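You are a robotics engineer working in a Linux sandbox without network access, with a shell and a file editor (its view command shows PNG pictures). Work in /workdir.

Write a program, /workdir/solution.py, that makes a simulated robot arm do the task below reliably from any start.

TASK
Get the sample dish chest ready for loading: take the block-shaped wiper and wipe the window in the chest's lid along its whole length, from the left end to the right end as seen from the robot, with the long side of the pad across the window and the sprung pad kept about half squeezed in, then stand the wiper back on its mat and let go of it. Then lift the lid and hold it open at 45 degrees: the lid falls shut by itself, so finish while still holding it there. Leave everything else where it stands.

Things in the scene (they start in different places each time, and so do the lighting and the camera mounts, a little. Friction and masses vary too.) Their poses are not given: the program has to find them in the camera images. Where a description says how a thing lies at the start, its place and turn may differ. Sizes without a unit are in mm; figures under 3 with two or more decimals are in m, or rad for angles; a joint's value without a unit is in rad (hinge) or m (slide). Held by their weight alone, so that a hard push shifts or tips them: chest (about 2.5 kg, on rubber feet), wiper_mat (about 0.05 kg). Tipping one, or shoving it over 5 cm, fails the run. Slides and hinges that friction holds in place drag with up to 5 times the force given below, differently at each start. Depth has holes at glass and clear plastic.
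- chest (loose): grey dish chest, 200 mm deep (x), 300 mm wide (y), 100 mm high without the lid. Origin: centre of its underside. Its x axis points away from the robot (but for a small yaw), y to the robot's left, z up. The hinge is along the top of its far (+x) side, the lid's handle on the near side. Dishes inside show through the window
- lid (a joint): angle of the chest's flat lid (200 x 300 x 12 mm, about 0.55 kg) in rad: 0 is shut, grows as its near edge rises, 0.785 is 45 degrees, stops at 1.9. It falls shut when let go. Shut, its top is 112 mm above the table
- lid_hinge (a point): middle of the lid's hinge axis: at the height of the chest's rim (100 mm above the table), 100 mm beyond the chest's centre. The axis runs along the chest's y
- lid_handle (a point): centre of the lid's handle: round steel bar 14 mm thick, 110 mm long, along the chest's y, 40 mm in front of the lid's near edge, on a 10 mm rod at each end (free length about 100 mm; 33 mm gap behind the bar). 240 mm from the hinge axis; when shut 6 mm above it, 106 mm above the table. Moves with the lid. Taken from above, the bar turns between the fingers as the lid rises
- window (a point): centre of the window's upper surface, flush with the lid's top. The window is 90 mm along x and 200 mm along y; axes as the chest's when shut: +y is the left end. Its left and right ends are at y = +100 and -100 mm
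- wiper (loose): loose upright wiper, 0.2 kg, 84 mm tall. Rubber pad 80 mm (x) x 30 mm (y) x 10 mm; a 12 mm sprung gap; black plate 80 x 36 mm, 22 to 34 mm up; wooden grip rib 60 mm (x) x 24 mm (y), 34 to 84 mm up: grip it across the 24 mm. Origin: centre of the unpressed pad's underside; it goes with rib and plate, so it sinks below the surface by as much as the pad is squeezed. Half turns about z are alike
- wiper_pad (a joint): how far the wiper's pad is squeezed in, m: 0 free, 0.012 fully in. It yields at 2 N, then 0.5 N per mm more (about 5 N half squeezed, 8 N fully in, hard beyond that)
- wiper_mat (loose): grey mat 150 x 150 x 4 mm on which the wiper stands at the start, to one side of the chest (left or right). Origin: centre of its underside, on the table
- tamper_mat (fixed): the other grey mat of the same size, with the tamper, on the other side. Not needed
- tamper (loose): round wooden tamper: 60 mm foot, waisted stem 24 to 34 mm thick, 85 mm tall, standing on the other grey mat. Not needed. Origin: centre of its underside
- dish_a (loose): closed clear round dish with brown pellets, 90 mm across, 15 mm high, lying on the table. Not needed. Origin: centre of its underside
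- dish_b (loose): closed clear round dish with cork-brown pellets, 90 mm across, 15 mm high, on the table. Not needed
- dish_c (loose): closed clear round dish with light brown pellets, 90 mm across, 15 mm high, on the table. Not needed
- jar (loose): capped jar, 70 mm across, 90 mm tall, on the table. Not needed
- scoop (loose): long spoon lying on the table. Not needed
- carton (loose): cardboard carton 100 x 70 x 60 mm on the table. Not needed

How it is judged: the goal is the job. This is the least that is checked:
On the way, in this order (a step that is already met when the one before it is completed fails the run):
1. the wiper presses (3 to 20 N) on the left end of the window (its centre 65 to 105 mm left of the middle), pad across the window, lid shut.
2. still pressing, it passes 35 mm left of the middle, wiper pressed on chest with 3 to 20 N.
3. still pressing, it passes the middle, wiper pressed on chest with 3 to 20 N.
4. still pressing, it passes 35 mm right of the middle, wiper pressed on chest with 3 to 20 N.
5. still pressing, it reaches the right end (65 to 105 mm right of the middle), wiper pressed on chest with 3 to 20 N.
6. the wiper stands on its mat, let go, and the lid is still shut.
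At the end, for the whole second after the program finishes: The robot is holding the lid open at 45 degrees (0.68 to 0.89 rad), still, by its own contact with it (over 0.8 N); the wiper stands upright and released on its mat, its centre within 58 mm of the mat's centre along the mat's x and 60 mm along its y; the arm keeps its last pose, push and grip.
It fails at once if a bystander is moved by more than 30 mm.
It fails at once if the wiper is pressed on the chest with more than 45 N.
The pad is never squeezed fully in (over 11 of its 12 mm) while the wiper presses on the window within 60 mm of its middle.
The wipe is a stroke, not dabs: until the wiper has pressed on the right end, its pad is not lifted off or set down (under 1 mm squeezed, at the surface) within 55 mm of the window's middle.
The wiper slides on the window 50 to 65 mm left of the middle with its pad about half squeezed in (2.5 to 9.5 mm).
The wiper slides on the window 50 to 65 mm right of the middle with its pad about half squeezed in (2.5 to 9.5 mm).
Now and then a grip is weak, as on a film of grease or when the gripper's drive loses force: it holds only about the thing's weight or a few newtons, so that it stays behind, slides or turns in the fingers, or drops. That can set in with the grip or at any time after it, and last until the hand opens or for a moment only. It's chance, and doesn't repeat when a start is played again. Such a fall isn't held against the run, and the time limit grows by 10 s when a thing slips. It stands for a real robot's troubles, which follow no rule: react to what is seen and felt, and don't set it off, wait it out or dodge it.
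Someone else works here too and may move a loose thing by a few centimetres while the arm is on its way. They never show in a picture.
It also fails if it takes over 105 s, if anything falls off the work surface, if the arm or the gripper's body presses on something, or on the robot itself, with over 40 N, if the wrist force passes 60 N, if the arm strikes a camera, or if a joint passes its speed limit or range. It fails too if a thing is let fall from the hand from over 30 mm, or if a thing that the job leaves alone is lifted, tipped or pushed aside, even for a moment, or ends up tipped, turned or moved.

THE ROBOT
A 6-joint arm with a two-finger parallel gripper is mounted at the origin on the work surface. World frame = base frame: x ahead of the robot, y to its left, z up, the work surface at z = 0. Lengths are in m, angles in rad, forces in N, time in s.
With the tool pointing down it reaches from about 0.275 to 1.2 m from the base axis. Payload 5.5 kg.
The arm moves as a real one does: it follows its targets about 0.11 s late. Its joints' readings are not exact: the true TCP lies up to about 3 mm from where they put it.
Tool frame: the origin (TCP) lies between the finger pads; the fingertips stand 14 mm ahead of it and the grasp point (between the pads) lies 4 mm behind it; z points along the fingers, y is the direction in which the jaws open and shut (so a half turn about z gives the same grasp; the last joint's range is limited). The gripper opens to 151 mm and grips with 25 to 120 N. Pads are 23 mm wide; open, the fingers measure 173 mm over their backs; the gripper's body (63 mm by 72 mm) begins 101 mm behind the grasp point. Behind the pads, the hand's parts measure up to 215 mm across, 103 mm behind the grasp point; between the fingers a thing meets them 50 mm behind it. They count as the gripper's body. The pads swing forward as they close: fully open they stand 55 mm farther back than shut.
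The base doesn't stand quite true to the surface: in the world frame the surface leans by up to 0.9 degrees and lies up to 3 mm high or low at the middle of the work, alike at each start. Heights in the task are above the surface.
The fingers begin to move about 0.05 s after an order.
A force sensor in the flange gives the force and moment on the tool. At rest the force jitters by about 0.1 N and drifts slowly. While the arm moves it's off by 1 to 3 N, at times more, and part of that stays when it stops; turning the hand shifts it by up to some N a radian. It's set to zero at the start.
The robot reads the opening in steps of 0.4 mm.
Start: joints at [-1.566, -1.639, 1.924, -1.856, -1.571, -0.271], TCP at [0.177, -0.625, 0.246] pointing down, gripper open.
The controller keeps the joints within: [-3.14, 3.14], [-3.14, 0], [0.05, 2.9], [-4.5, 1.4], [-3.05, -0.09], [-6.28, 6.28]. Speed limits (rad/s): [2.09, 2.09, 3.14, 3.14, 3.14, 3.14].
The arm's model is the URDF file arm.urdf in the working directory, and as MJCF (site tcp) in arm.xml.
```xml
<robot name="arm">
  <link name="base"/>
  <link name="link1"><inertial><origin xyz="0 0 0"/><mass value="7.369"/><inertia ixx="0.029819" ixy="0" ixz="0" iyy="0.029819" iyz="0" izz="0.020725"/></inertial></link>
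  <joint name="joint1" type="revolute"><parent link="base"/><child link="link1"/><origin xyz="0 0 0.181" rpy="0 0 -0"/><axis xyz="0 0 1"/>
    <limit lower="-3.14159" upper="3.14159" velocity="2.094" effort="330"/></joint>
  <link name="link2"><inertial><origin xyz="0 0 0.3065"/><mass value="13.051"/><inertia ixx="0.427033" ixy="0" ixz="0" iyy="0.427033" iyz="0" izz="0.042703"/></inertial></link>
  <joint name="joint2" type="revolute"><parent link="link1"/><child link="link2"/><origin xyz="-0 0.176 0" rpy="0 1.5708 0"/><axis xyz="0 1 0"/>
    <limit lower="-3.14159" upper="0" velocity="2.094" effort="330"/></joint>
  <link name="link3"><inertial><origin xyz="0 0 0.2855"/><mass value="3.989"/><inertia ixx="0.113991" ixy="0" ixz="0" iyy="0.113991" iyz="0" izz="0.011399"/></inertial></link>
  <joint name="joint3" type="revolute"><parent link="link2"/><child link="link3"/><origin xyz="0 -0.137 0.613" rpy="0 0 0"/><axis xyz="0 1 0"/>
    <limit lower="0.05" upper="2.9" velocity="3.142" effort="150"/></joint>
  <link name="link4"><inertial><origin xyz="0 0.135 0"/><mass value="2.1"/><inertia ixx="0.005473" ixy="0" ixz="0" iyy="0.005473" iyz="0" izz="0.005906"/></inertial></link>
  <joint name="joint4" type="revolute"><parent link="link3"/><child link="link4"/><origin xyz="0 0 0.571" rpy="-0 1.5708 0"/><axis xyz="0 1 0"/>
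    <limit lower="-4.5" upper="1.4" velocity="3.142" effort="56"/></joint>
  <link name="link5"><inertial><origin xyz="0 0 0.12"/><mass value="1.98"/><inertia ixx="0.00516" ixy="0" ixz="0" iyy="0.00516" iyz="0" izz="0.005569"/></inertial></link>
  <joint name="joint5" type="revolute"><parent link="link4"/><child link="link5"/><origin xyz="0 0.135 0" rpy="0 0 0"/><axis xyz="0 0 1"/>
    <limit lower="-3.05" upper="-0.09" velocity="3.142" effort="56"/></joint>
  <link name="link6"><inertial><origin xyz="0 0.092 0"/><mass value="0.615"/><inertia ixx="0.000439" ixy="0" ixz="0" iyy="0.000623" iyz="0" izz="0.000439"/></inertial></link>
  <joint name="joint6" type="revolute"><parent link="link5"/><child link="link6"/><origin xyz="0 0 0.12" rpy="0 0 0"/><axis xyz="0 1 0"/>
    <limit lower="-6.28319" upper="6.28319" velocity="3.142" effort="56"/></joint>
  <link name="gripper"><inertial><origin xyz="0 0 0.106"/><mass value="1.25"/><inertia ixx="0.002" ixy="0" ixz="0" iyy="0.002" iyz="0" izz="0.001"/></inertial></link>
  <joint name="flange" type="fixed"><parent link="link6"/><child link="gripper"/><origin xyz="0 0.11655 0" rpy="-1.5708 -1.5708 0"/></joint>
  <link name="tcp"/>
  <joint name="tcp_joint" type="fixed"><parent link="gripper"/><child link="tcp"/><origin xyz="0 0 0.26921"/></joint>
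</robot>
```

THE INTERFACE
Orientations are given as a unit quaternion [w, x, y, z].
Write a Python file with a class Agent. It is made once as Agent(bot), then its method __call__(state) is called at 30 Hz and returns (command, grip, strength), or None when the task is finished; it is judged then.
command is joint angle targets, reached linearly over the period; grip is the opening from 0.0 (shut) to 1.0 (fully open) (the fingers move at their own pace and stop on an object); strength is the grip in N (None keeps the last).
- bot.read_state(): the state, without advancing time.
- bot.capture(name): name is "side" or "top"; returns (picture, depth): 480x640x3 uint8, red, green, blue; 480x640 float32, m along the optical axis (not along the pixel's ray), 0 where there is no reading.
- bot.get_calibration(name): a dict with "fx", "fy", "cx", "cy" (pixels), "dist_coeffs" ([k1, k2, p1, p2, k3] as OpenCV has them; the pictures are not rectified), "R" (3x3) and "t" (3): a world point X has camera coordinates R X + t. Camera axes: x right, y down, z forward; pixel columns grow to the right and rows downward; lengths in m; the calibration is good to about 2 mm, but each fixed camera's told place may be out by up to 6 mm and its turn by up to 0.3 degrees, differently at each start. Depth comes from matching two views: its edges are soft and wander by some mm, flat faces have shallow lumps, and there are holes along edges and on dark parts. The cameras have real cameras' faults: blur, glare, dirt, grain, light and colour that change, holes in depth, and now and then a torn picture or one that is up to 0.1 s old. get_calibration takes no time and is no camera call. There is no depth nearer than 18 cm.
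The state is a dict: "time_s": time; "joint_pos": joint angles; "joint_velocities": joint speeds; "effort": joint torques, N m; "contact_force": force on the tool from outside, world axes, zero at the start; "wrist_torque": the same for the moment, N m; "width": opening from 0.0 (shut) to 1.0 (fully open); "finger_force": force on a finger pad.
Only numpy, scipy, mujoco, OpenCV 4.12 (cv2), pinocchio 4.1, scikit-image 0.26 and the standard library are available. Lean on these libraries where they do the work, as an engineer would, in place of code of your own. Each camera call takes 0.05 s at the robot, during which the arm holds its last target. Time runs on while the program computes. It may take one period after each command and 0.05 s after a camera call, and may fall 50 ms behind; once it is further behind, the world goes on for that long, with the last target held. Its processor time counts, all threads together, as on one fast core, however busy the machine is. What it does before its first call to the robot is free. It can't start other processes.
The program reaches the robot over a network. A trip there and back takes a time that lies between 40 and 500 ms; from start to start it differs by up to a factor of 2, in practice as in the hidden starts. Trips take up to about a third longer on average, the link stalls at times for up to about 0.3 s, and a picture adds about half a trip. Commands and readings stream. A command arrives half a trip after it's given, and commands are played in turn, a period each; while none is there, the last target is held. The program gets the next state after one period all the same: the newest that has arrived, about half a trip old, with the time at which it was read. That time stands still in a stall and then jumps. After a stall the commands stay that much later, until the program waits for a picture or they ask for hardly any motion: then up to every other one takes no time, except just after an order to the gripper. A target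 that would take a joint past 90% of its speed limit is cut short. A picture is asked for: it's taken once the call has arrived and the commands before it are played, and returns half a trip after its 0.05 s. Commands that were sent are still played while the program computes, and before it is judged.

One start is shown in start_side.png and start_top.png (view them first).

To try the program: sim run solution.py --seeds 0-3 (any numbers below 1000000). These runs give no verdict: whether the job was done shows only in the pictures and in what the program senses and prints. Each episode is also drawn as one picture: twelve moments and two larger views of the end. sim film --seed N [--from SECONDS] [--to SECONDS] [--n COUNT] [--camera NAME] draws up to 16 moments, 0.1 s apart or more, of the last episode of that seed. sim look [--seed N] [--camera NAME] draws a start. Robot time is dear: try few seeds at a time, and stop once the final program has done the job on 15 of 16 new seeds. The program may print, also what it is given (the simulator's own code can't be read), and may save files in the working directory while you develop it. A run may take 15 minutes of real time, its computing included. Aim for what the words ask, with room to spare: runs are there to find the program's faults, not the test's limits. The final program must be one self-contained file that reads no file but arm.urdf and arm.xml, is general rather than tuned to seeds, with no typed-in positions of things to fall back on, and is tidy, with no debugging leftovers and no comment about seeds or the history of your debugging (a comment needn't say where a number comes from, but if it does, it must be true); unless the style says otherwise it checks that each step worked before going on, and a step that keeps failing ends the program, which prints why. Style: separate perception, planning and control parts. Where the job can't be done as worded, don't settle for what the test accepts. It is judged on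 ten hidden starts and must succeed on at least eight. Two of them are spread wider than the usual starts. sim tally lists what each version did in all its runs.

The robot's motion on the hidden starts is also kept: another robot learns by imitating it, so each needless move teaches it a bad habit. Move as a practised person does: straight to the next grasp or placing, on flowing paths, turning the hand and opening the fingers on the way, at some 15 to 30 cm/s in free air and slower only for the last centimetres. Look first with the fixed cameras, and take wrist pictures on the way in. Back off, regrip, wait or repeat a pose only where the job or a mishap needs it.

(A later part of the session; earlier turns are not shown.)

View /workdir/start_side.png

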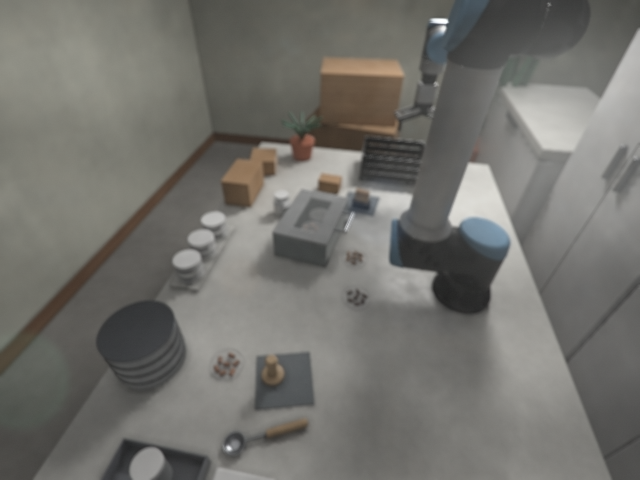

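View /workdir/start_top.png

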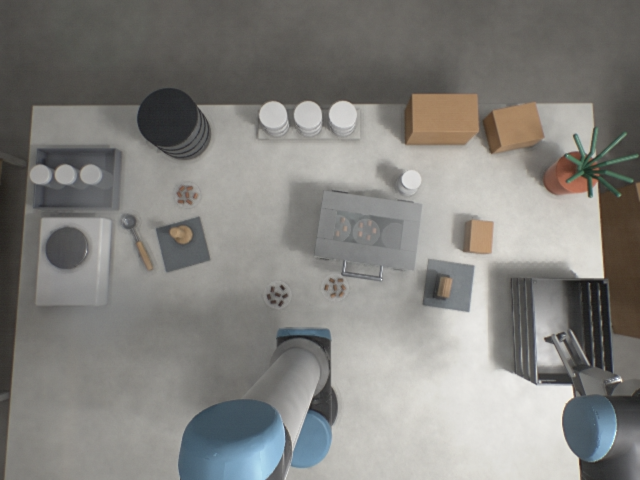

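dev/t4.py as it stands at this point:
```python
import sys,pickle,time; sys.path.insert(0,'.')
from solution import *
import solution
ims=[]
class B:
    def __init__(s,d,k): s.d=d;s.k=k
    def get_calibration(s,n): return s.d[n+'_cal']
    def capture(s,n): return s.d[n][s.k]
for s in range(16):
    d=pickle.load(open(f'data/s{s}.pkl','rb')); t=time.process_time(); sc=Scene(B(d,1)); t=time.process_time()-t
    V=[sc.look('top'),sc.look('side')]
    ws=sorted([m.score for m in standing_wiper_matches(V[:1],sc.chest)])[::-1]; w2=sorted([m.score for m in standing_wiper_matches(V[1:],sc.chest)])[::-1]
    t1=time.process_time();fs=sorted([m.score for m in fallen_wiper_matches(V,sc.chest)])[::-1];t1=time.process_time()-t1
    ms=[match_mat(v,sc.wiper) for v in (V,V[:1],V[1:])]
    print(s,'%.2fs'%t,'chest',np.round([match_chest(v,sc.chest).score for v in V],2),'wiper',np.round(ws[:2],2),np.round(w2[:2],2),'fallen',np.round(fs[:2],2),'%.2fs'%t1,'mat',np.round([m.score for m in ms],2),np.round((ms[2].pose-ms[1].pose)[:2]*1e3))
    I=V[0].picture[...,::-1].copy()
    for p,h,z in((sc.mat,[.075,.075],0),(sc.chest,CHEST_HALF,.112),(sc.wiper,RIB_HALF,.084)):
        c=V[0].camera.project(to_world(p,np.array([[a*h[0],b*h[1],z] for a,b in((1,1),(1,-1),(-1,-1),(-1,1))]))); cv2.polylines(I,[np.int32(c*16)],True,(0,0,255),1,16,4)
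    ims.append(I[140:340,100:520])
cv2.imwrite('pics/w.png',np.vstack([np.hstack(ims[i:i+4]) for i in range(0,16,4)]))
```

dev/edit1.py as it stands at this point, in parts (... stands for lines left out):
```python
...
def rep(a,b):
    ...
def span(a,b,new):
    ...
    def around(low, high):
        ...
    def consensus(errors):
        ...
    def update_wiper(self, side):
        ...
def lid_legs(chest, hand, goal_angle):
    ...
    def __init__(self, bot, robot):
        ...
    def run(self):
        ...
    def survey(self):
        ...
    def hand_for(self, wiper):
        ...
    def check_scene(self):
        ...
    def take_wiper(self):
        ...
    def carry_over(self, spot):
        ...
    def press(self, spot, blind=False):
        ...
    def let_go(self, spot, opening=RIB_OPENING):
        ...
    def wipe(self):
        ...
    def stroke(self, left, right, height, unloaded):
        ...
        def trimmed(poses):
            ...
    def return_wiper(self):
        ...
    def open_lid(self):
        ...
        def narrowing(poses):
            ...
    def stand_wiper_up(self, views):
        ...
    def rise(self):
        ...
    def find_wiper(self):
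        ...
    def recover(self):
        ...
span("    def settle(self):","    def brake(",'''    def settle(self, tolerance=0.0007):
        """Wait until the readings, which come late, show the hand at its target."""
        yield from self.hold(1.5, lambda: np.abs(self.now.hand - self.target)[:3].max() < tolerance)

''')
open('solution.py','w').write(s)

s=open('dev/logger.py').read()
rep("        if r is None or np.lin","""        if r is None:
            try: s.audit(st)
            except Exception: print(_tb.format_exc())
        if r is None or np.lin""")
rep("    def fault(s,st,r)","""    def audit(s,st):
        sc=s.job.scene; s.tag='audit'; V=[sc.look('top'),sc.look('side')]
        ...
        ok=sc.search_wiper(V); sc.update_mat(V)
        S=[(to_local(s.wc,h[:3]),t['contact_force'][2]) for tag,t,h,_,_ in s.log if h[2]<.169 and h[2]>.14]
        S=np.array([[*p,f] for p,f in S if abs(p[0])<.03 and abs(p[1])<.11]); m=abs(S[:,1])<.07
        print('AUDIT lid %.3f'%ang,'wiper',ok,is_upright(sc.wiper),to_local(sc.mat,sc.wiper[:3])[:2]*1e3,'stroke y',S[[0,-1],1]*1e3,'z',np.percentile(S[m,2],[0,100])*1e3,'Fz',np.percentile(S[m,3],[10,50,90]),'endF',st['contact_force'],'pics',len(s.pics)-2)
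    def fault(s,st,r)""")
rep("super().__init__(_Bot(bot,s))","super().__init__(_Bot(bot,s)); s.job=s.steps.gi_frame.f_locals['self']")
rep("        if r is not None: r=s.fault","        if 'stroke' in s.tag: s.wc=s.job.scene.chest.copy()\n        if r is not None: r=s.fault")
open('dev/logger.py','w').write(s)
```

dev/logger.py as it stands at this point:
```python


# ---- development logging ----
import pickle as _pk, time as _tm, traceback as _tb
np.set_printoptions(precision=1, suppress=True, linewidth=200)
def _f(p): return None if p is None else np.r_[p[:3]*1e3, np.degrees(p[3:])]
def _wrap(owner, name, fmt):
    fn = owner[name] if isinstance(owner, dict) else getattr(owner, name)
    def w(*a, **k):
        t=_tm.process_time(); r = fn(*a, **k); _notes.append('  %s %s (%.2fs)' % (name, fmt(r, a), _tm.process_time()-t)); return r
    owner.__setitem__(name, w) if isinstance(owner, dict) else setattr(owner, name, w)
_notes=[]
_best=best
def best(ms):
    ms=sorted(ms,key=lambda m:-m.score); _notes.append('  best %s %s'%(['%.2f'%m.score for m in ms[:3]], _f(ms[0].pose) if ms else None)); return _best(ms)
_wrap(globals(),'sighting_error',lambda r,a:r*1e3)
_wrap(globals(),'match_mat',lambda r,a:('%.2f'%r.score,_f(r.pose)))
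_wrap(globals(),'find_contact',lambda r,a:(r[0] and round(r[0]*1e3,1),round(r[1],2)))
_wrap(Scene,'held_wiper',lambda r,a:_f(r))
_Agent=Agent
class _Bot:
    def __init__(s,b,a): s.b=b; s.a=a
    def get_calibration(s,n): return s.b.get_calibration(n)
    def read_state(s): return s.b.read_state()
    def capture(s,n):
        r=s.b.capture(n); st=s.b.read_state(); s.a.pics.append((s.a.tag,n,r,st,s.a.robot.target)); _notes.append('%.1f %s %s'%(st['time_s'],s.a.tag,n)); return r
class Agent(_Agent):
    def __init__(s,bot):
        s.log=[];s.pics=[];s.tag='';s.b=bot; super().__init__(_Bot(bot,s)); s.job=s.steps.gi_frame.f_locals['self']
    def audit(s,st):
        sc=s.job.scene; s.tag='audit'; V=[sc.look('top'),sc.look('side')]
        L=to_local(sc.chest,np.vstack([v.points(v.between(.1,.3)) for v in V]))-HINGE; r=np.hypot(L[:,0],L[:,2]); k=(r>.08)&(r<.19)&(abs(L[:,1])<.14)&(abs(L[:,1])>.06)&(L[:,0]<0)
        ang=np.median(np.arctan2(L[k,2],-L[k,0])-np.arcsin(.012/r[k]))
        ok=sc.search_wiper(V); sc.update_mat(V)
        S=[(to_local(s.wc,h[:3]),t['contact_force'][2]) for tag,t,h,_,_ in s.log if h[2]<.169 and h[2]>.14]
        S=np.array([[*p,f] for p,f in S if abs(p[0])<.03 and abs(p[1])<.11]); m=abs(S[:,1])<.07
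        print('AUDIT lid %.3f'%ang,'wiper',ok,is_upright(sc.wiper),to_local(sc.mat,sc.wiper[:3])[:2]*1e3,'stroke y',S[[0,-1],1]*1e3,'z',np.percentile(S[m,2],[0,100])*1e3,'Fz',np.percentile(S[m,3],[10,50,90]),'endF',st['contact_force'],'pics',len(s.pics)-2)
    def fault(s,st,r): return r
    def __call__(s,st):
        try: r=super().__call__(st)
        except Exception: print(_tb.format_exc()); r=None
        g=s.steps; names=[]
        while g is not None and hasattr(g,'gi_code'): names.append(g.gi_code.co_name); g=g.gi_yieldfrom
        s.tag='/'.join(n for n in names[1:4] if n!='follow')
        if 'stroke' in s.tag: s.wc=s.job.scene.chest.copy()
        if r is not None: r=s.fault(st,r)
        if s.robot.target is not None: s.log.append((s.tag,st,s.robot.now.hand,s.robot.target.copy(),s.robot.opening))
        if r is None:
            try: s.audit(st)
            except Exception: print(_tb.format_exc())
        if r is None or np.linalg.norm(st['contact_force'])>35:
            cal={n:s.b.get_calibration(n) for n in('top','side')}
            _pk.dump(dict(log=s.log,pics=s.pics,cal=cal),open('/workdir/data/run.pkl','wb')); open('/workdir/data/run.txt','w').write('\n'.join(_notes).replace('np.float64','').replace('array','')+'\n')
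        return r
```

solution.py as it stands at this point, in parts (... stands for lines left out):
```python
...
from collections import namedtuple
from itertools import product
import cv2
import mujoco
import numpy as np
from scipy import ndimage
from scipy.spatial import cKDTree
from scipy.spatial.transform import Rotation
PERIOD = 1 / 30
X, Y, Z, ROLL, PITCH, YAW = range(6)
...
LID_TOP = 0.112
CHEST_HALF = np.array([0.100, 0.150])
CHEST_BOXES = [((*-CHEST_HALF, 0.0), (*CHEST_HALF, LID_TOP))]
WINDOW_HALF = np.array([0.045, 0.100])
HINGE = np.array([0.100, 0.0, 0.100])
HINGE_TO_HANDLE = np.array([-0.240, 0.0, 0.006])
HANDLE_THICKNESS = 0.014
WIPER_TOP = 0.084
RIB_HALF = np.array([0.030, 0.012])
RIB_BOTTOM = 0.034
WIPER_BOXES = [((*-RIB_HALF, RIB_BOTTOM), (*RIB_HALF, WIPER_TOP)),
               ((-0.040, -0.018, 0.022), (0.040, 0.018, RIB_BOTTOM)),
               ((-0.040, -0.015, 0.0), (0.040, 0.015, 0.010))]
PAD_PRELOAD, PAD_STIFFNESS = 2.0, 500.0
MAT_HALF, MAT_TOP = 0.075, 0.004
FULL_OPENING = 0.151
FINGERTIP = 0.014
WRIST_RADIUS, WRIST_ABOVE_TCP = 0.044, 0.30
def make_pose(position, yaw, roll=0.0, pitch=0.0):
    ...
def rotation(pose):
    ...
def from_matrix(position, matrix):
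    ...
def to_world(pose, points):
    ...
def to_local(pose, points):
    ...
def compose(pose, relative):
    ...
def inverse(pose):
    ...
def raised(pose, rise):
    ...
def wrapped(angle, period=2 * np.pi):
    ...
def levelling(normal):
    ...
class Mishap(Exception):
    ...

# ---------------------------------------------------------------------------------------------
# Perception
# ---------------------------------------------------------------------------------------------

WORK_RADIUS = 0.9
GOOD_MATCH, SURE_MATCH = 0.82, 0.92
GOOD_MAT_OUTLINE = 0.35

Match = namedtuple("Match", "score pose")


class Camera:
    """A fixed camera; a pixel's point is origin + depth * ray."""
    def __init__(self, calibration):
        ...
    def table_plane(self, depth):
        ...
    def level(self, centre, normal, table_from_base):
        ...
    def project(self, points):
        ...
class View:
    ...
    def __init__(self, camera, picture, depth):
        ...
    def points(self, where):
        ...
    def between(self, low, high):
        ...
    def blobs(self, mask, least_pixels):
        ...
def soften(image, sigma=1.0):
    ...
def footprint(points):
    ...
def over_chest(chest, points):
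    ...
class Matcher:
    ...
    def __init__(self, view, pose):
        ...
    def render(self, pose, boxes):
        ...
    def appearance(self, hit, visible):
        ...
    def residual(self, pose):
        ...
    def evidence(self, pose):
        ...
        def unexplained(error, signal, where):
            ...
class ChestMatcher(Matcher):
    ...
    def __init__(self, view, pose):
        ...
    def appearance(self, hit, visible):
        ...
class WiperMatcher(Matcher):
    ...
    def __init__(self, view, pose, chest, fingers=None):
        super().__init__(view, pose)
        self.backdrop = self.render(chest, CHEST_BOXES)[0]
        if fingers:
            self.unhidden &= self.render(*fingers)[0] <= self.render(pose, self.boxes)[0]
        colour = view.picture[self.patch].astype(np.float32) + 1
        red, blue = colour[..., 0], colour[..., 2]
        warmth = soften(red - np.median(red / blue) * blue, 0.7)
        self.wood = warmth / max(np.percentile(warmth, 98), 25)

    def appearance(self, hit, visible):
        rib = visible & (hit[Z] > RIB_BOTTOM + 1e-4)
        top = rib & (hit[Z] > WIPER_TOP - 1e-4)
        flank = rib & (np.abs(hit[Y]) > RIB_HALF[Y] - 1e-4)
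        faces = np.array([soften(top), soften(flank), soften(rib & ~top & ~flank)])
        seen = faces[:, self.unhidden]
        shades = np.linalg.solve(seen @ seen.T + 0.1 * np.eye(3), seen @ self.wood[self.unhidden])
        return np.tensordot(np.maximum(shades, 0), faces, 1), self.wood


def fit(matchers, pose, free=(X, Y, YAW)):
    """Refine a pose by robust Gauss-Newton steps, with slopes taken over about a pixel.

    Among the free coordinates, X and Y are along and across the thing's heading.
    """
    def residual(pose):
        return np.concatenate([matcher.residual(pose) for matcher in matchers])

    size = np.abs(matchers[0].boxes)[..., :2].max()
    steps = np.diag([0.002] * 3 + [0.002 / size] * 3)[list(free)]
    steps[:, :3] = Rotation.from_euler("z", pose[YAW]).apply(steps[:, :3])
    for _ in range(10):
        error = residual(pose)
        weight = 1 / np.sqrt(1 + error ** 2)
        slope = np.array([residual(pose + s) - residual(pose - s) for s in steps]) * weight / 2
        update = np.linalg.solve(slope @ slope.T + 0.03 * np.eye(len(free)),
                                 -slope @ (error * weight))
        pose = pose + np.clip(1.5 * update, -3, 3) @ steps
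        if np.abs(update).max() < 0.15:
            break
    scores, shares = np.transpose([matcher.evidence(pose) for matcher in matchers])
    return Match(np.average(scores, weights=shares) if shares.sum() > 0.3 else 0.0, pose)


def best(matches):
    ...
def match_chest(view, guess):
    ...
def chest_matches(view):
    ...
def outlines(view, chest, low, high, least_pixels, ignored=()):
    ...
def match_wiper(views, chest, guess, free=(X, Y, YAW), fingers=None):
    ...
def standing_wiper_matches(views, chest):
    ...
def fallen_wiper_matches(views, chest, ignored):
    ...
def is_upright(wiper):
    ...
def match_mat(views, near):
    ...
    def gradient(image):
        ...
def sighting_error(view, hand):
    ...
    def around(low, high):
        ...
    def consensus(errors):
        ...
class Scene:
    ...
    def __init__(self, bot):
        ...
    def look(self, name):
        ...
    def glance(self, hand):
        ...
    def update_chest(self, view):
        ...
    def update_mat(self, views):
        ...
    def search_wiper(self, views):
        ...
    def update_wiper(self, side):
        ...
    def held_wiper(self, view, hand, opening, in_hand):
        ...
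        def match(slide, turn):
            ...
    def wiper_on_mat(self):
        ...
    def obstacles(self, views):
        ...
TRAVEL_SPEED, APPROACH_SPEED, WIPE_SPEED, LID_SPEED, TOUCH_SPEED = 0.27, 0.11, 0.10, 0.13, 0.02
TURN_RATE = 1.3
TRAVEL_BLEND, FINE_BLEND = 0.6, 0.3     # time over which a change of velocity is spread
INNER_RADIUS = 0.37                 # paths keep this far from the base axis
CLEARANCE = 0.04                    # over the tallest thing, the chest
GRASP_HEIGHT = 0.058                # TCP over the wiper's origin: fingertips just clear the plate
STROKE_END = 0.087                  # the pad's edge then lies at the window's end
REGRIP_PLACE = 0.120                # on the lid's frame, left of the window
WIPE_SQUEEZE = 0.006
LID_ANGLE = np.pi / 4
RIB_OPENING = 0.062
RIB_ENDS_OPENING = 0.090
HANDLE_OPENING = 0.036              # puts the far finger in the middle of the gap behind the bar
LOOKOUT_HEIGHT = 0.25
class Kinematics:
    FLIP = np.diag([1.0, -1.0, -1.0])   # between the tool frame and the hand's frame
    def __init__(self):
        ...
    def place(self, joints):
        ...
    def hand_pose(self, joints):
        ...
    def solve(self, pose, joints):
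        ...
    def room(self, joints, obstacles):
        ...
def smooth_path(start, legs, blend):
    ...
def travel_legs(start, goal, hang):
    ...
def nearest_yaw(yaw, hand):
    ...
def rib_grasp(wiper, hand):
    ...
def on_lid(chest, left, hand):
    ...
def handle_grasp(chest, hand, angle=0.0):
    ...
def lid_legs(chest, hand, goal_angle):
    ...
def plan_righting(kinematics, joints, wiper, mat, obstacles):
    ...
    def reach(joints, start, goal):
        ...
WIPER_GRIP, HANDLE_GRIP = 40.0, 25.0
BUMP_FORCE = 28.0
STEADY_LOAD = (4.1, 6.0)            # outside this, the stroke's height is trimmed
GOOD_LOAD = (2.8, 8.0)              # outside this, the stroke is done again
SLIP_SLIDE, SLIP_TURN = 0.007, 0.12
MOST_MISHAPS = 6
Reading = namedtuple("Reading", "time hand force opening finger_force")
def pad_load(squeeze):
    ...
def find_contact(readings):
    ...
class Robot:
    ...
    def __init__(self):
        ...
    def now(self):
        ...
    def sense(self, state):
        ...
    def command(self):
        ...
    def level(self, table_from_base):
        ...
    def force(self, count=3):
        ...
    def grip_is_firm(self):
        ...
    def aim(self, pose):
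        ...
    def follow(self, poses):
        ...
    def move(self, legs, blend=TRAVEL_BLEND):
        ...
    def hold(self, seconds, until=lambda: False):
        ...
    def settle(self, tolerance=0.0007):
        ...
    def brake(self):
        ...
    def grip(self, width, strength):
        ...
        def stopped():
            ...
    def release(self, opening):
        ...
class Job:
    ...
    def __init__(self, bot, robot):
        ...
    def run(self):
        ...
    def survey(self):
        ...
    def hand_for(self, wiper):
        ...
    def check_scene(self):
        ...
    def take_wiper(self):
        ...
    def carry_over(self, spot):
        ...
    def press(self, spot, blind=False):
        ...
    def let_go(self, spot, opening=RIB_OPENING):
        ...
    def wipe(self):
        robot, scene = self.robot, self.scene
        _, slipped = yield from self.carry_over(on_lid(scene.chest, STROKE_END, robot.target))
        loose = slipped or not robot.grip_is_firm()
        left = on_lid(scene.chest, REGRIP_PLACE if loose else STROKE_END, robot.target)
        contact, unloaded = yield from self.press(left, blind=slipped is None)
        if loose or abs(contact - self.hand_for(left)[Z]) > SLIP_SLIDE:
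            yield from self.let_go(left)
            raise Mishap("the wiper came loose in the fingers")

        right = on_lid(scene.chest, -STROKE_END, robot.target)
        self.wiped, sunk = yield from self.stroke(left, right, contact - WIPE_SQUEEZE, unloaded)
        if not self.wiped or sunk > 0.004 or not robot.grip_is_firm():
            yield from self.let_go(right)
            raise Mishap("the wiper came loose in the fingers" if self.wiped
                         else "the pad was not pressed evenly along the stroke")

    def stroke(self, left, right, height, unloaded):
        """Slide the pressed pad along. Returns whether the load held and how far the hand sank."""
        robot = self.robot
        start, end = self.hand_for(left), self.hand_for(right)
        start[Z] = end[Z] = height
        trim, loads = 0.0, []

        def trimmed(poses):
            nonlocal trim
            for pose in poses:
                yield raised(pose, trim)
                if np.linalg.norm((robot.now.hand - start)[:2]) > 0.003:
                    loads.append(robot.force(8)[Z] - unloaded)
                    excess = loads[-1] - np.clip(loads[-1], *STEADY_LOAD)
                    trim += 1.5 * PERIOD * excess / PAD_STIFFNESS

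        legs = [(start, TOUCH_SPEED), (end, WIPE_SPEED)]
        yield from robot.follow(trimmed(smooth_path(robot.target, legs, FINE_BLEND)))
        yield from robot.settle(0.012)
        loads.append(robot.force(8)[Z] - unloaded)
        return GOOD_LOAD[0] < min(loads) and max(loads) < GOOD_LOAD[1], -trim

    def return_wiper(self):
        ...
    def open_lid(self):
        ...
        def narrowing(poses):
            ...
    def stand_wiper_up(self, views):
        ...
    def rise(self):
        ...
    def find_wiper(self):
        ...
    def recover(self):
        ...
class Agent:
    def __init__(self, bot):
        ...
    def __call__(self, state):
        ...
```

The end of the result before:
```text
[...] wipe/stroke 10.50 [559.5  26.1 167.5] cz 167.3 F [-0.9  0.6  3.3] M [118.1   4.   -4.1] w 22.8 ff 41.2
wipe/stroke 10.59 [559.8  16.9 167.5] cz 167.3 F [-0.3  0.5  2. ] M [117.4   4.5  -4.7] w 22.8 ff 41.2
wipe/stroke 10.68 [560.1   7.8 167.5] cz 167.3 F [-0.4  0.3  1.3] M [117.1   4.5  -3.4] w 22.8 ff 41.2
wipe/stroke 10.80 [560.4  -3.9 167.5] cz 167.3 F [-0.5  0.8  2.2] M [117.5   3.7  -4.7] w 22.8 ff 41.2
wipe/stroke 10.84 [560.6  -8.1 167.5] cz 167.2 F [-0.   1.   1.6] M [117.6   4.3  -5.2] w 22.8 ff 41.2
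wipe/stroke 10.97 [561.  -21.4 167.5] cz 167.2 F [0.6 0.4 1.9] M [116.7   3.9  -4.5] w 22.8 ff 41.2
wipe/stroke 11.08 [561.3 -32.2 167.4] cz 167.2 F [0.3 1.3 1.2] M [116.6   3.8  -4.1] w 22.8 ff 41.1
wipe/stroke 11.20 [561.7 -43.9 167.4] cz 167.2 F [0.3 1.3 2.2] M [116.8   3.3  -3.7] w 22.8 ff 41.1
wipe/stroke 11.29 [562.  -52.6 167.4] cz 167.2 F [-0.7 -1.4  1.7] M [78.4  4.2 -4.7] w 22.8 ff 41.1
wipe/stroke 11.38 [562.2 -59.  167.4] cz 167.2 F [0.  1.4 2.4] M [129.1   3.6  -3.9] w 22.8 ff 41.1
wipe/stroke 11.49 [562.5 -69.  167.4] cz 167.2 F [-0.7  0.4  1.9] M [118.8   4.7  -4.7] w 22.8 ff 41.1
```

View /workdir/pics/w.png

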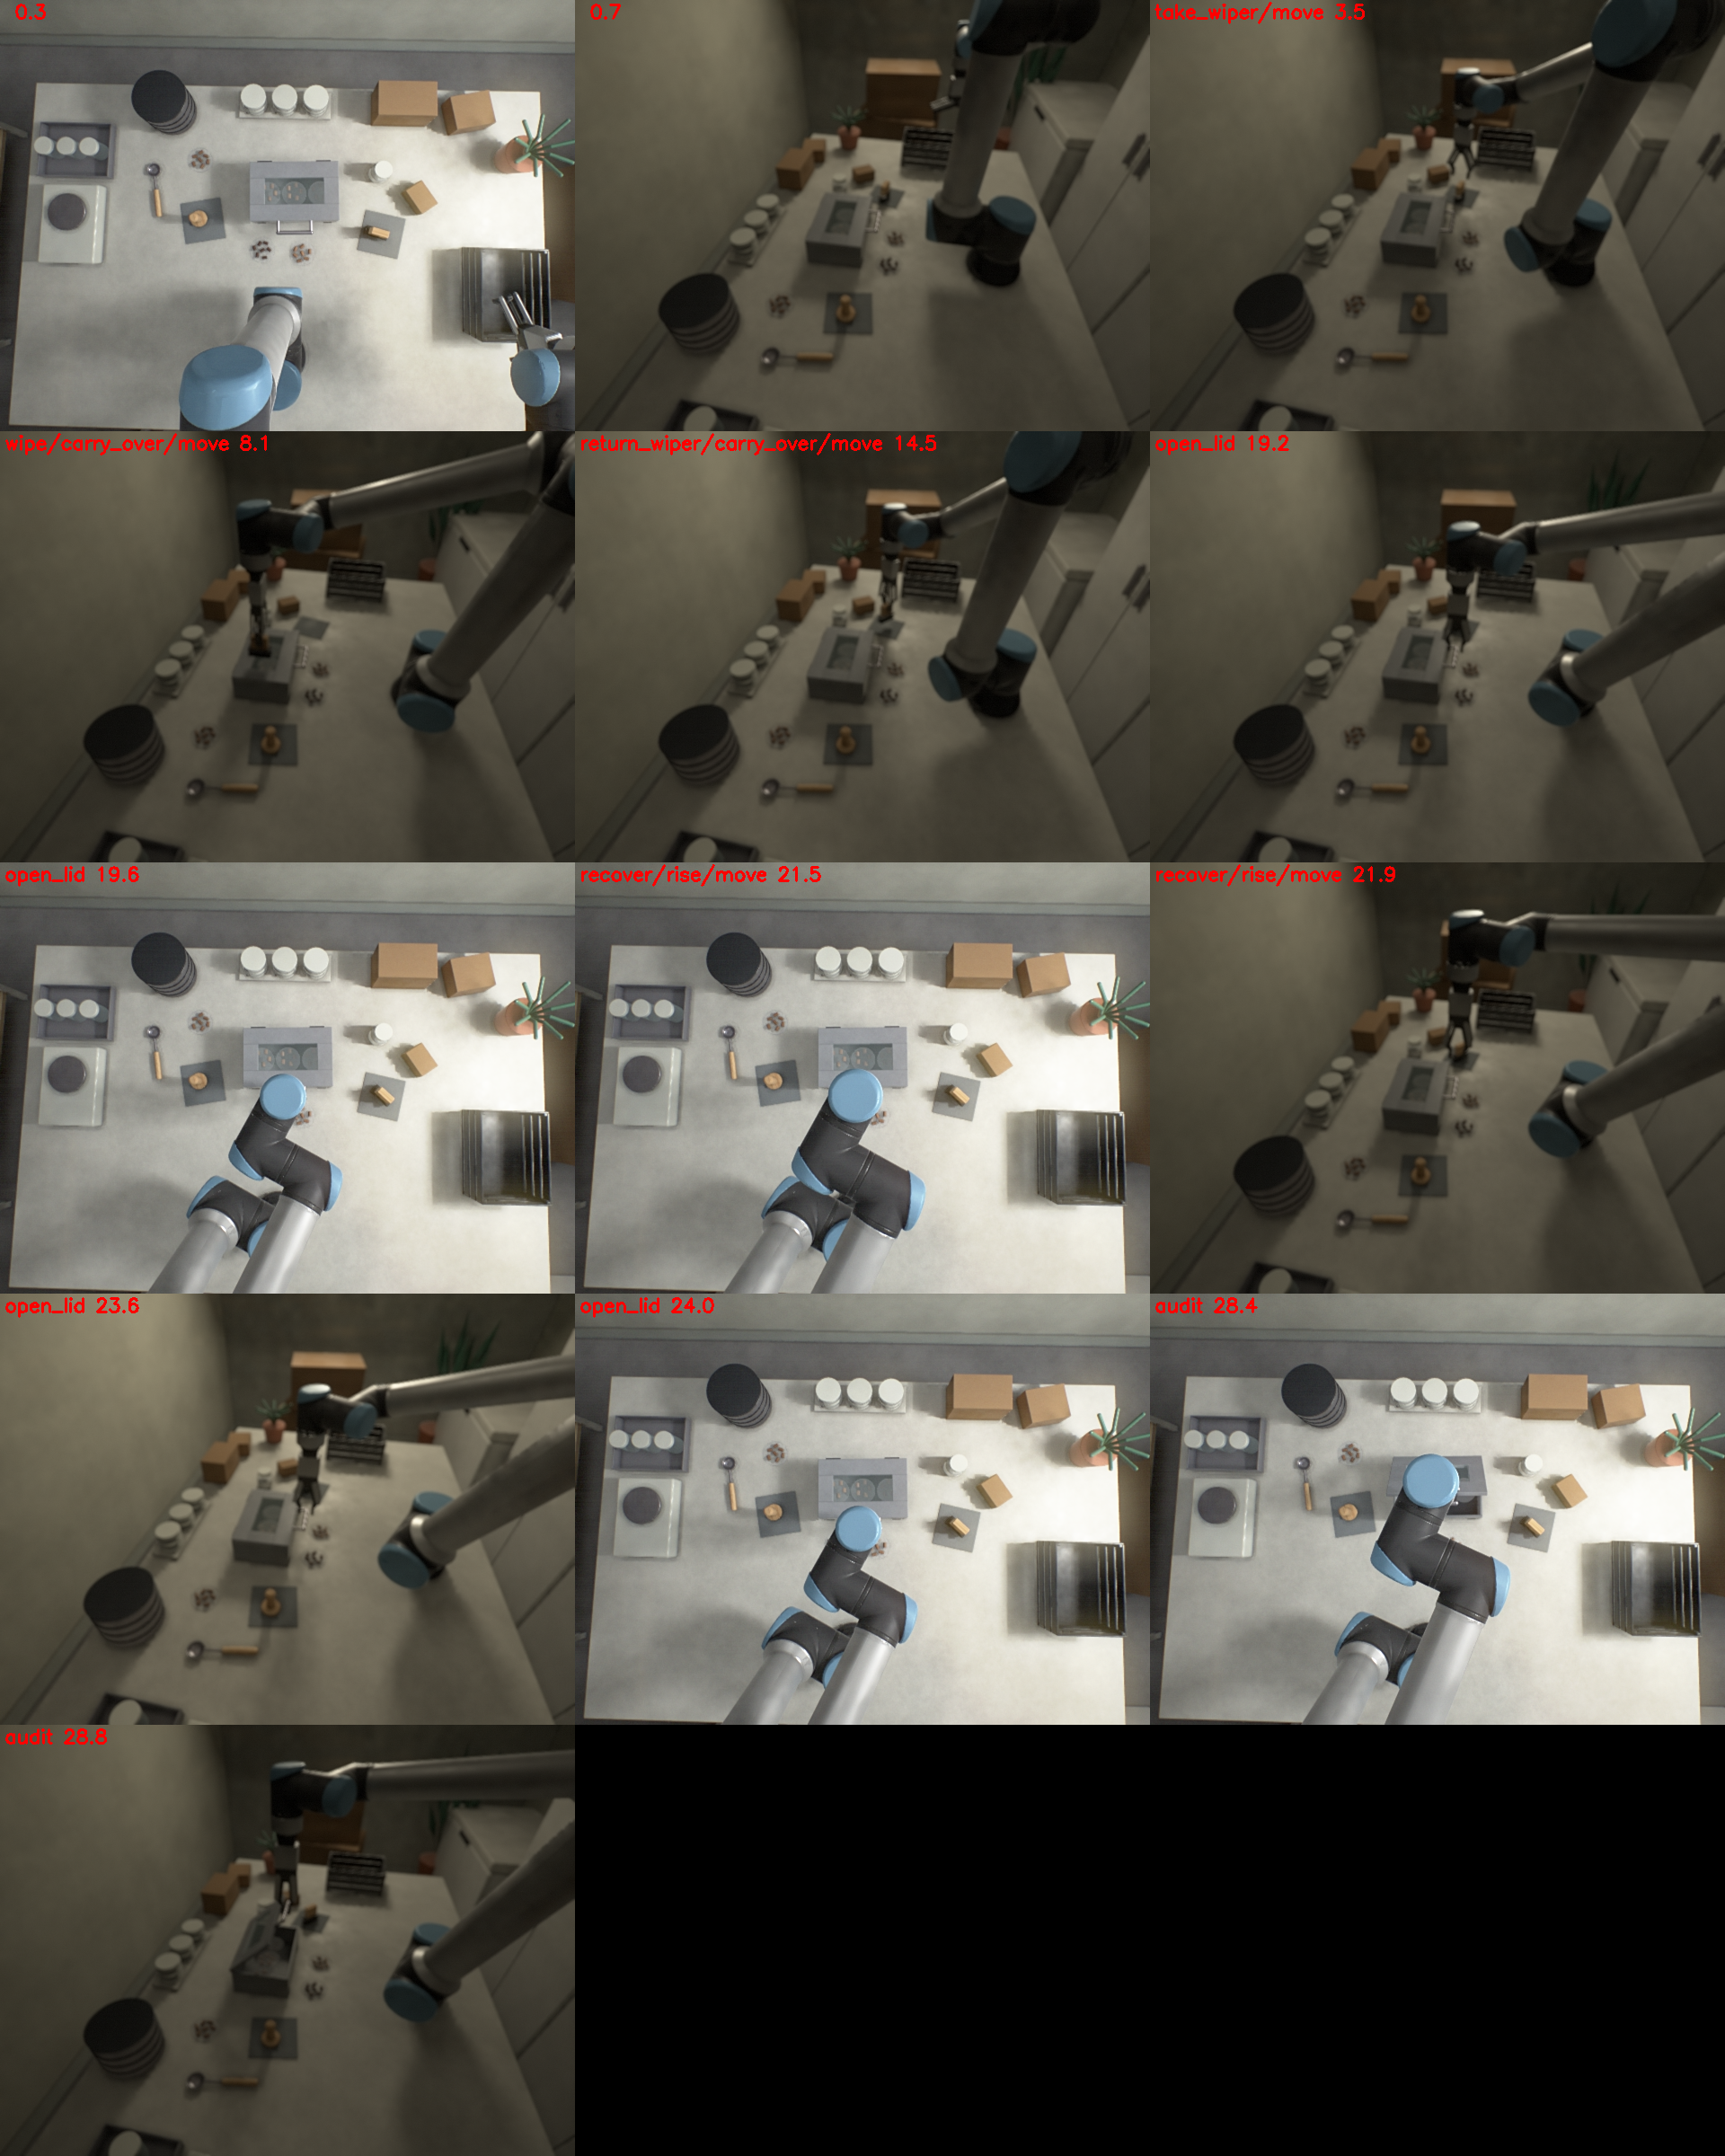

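```bash
cd /workdir; cat > dev/ed.py <<'E'
class F:
    def __init__(s,p): s.p=p; s.s=open(p).read()
    def rep(s,a,b):
        assert s.s.count(a)==1,(s.s.count(a),a); s.s=s.s.replace(a,b)
    def span(s,a,b,new):
        i=s.s.index(a); j=s.s.index(b,i); s.s=s.s[:i]+new+s.s[j:]
    def save(s): open(s.p,'w').write(s.s)
E
cat > dev/edit2.py <<'E'
from ed import F
f=F('solution.py')
f.span("        faces = np.array([soften(top)","\n\ndef fit(",'''        faces = np.array([soften(top), soften(flank), soften(rib & ~top & ~flank)])
        around = 1 - faces.sum(0)
        parts = np.array([*faces, around, around * self.brightness])
        seen = parts[:, self.unhidden]
        tints = np.linalg.solve(seen @ seen.T + 0.1 * np.eye(5), seen @ self.warmth[self.unhidden])
        return (np.tensordot(np.maximum(tints[:3], 0), faces, 1),
                self.warmth - np.tensordot(tints[3:], parts[3:], 1))
''')
f.rep("        self.wood = warmth / max(np.percentile(warmth, 98), 25)\n","        self.warmth = warmth / max(np.percentile(warmth, 98), 25)\n        self.brightness = blue / blue.mean()\n")
f.span("    size = np.abs(matchers[0]","    steps = np.diag",'''    matchers = [matcher for matcher in matchers if matcher.evidence(pose)[1] > LEAST_IN_VIEW]
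    if not matchers:
        return Match(0.0, pose)
    size = np.abs(matchers[0].boxes)[..., :2].max()
''')
f.rep("    return Match(np.average(scores, weights=shares) if shares.sum() > 0.3 else 0.0, pose)","    in_view = shares.max() > LEAST_IN_VIEW\n    return Match(np.average(scores, weights=shares ** 4) if in_view else 0.0, pose)")
f.rep("GOOD_MAT_OUTLINE =","LEAST_IN_VIEW = 0.3\nGOOD_MAT_OUTLINE =")
f.span("        right = on_lid(scene.chest, -STROKE_END","        self.wiped, sunk",'''        scene.glance(robot.target)      # the chest may have been moved until the pad was on it
        left, right = (on_lid(scene.chest, end, robot.target) for end in (STROKE_END, -STROKE_END))
''')
f.rep("legs = [(start, TOUCH_SPEED), (end, WIPE_SPEED)]","legs = [(start, WIPE_SPEED / 3), (end, WIPE_SPEED)]")
f.save()
f=F('dev/logger.py')
f.rep("if h[2]<.169 and h[2]>.14]","if abs(h[2]-s.wz)<.003]")
f.rep("s.wc=s.job.scene.chest.copy()","s.wc=s.job.scene.chest.copy(); s.wz=s.robot.target[2]")
f.save()
E
PYTHONPATH=dev python dev/edit2.py; OMP_NUM_THREADS=1 OPENBLAS_NUM_THREADS=1 python dev/t4.py | cut -c1-110
python - <<'E'
import pickle,numpy as np
for s,t,c in((2,9.5,[.599,.068,0]),(3,6.6,[.573,-.044,0])):
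    r=pickle.load(open(f'/workdir/data/r{s}.pkl','rb'))
    for dt in(-1.5,-1,-.5,-.1,0,.1):
        l=min(r['log'],key=lambda l:abs(l[1]['time_s']-t-dt)); print(s,l[1]['time_s'],(l[2][:3]-c).round(3),np.linalg.norm(l[2][:3]-c).round(3))
E
```

```text
2 8.025 [-0.023  0.015  0.21 ] 0.212
2 8.7167 [0.012 0.088 0.21 ] 0.228
2 8.9917 [0.012 0.088 0.21 ] 0.228
2 9.3917 [0.013 0.086 0.187] 0.207
2 9.5 [0.013 0.086 0.179] 0.199
2 9.5917 [0.014 0.086 0.176] 0.196
3 5.0833 [-0.133 -0.295  0.062] 0.329
3 5.6083 [-0.133 -0.294  0.077] 0.332
3 6.075 [-0.131 -0.289  0.184] 0.367
3 6.4917 [-0.103 -0.207  0.21 ] 0.312
3 6.6 [-0.094 -0.182  0.21 ] 0.294
3 6.7 [-0.086 -0.157  0.21 ] 0.276
Traceback (most recent call last):
  File "/workdir/dev/t4.py", line 13, in <module>
    t1=time.process_time();fs=sorted([m.score for m in fallen_wiper_matches(V,sc.chest)])[::-1];t1=time.process_time()-t1
                                                       ~~~~~~~~~~~~~~~~~~~~^^^^^^^^^^^^
TypeError: fallen_wiper_matches() missing 1 required positional argument: 'ignored'
```

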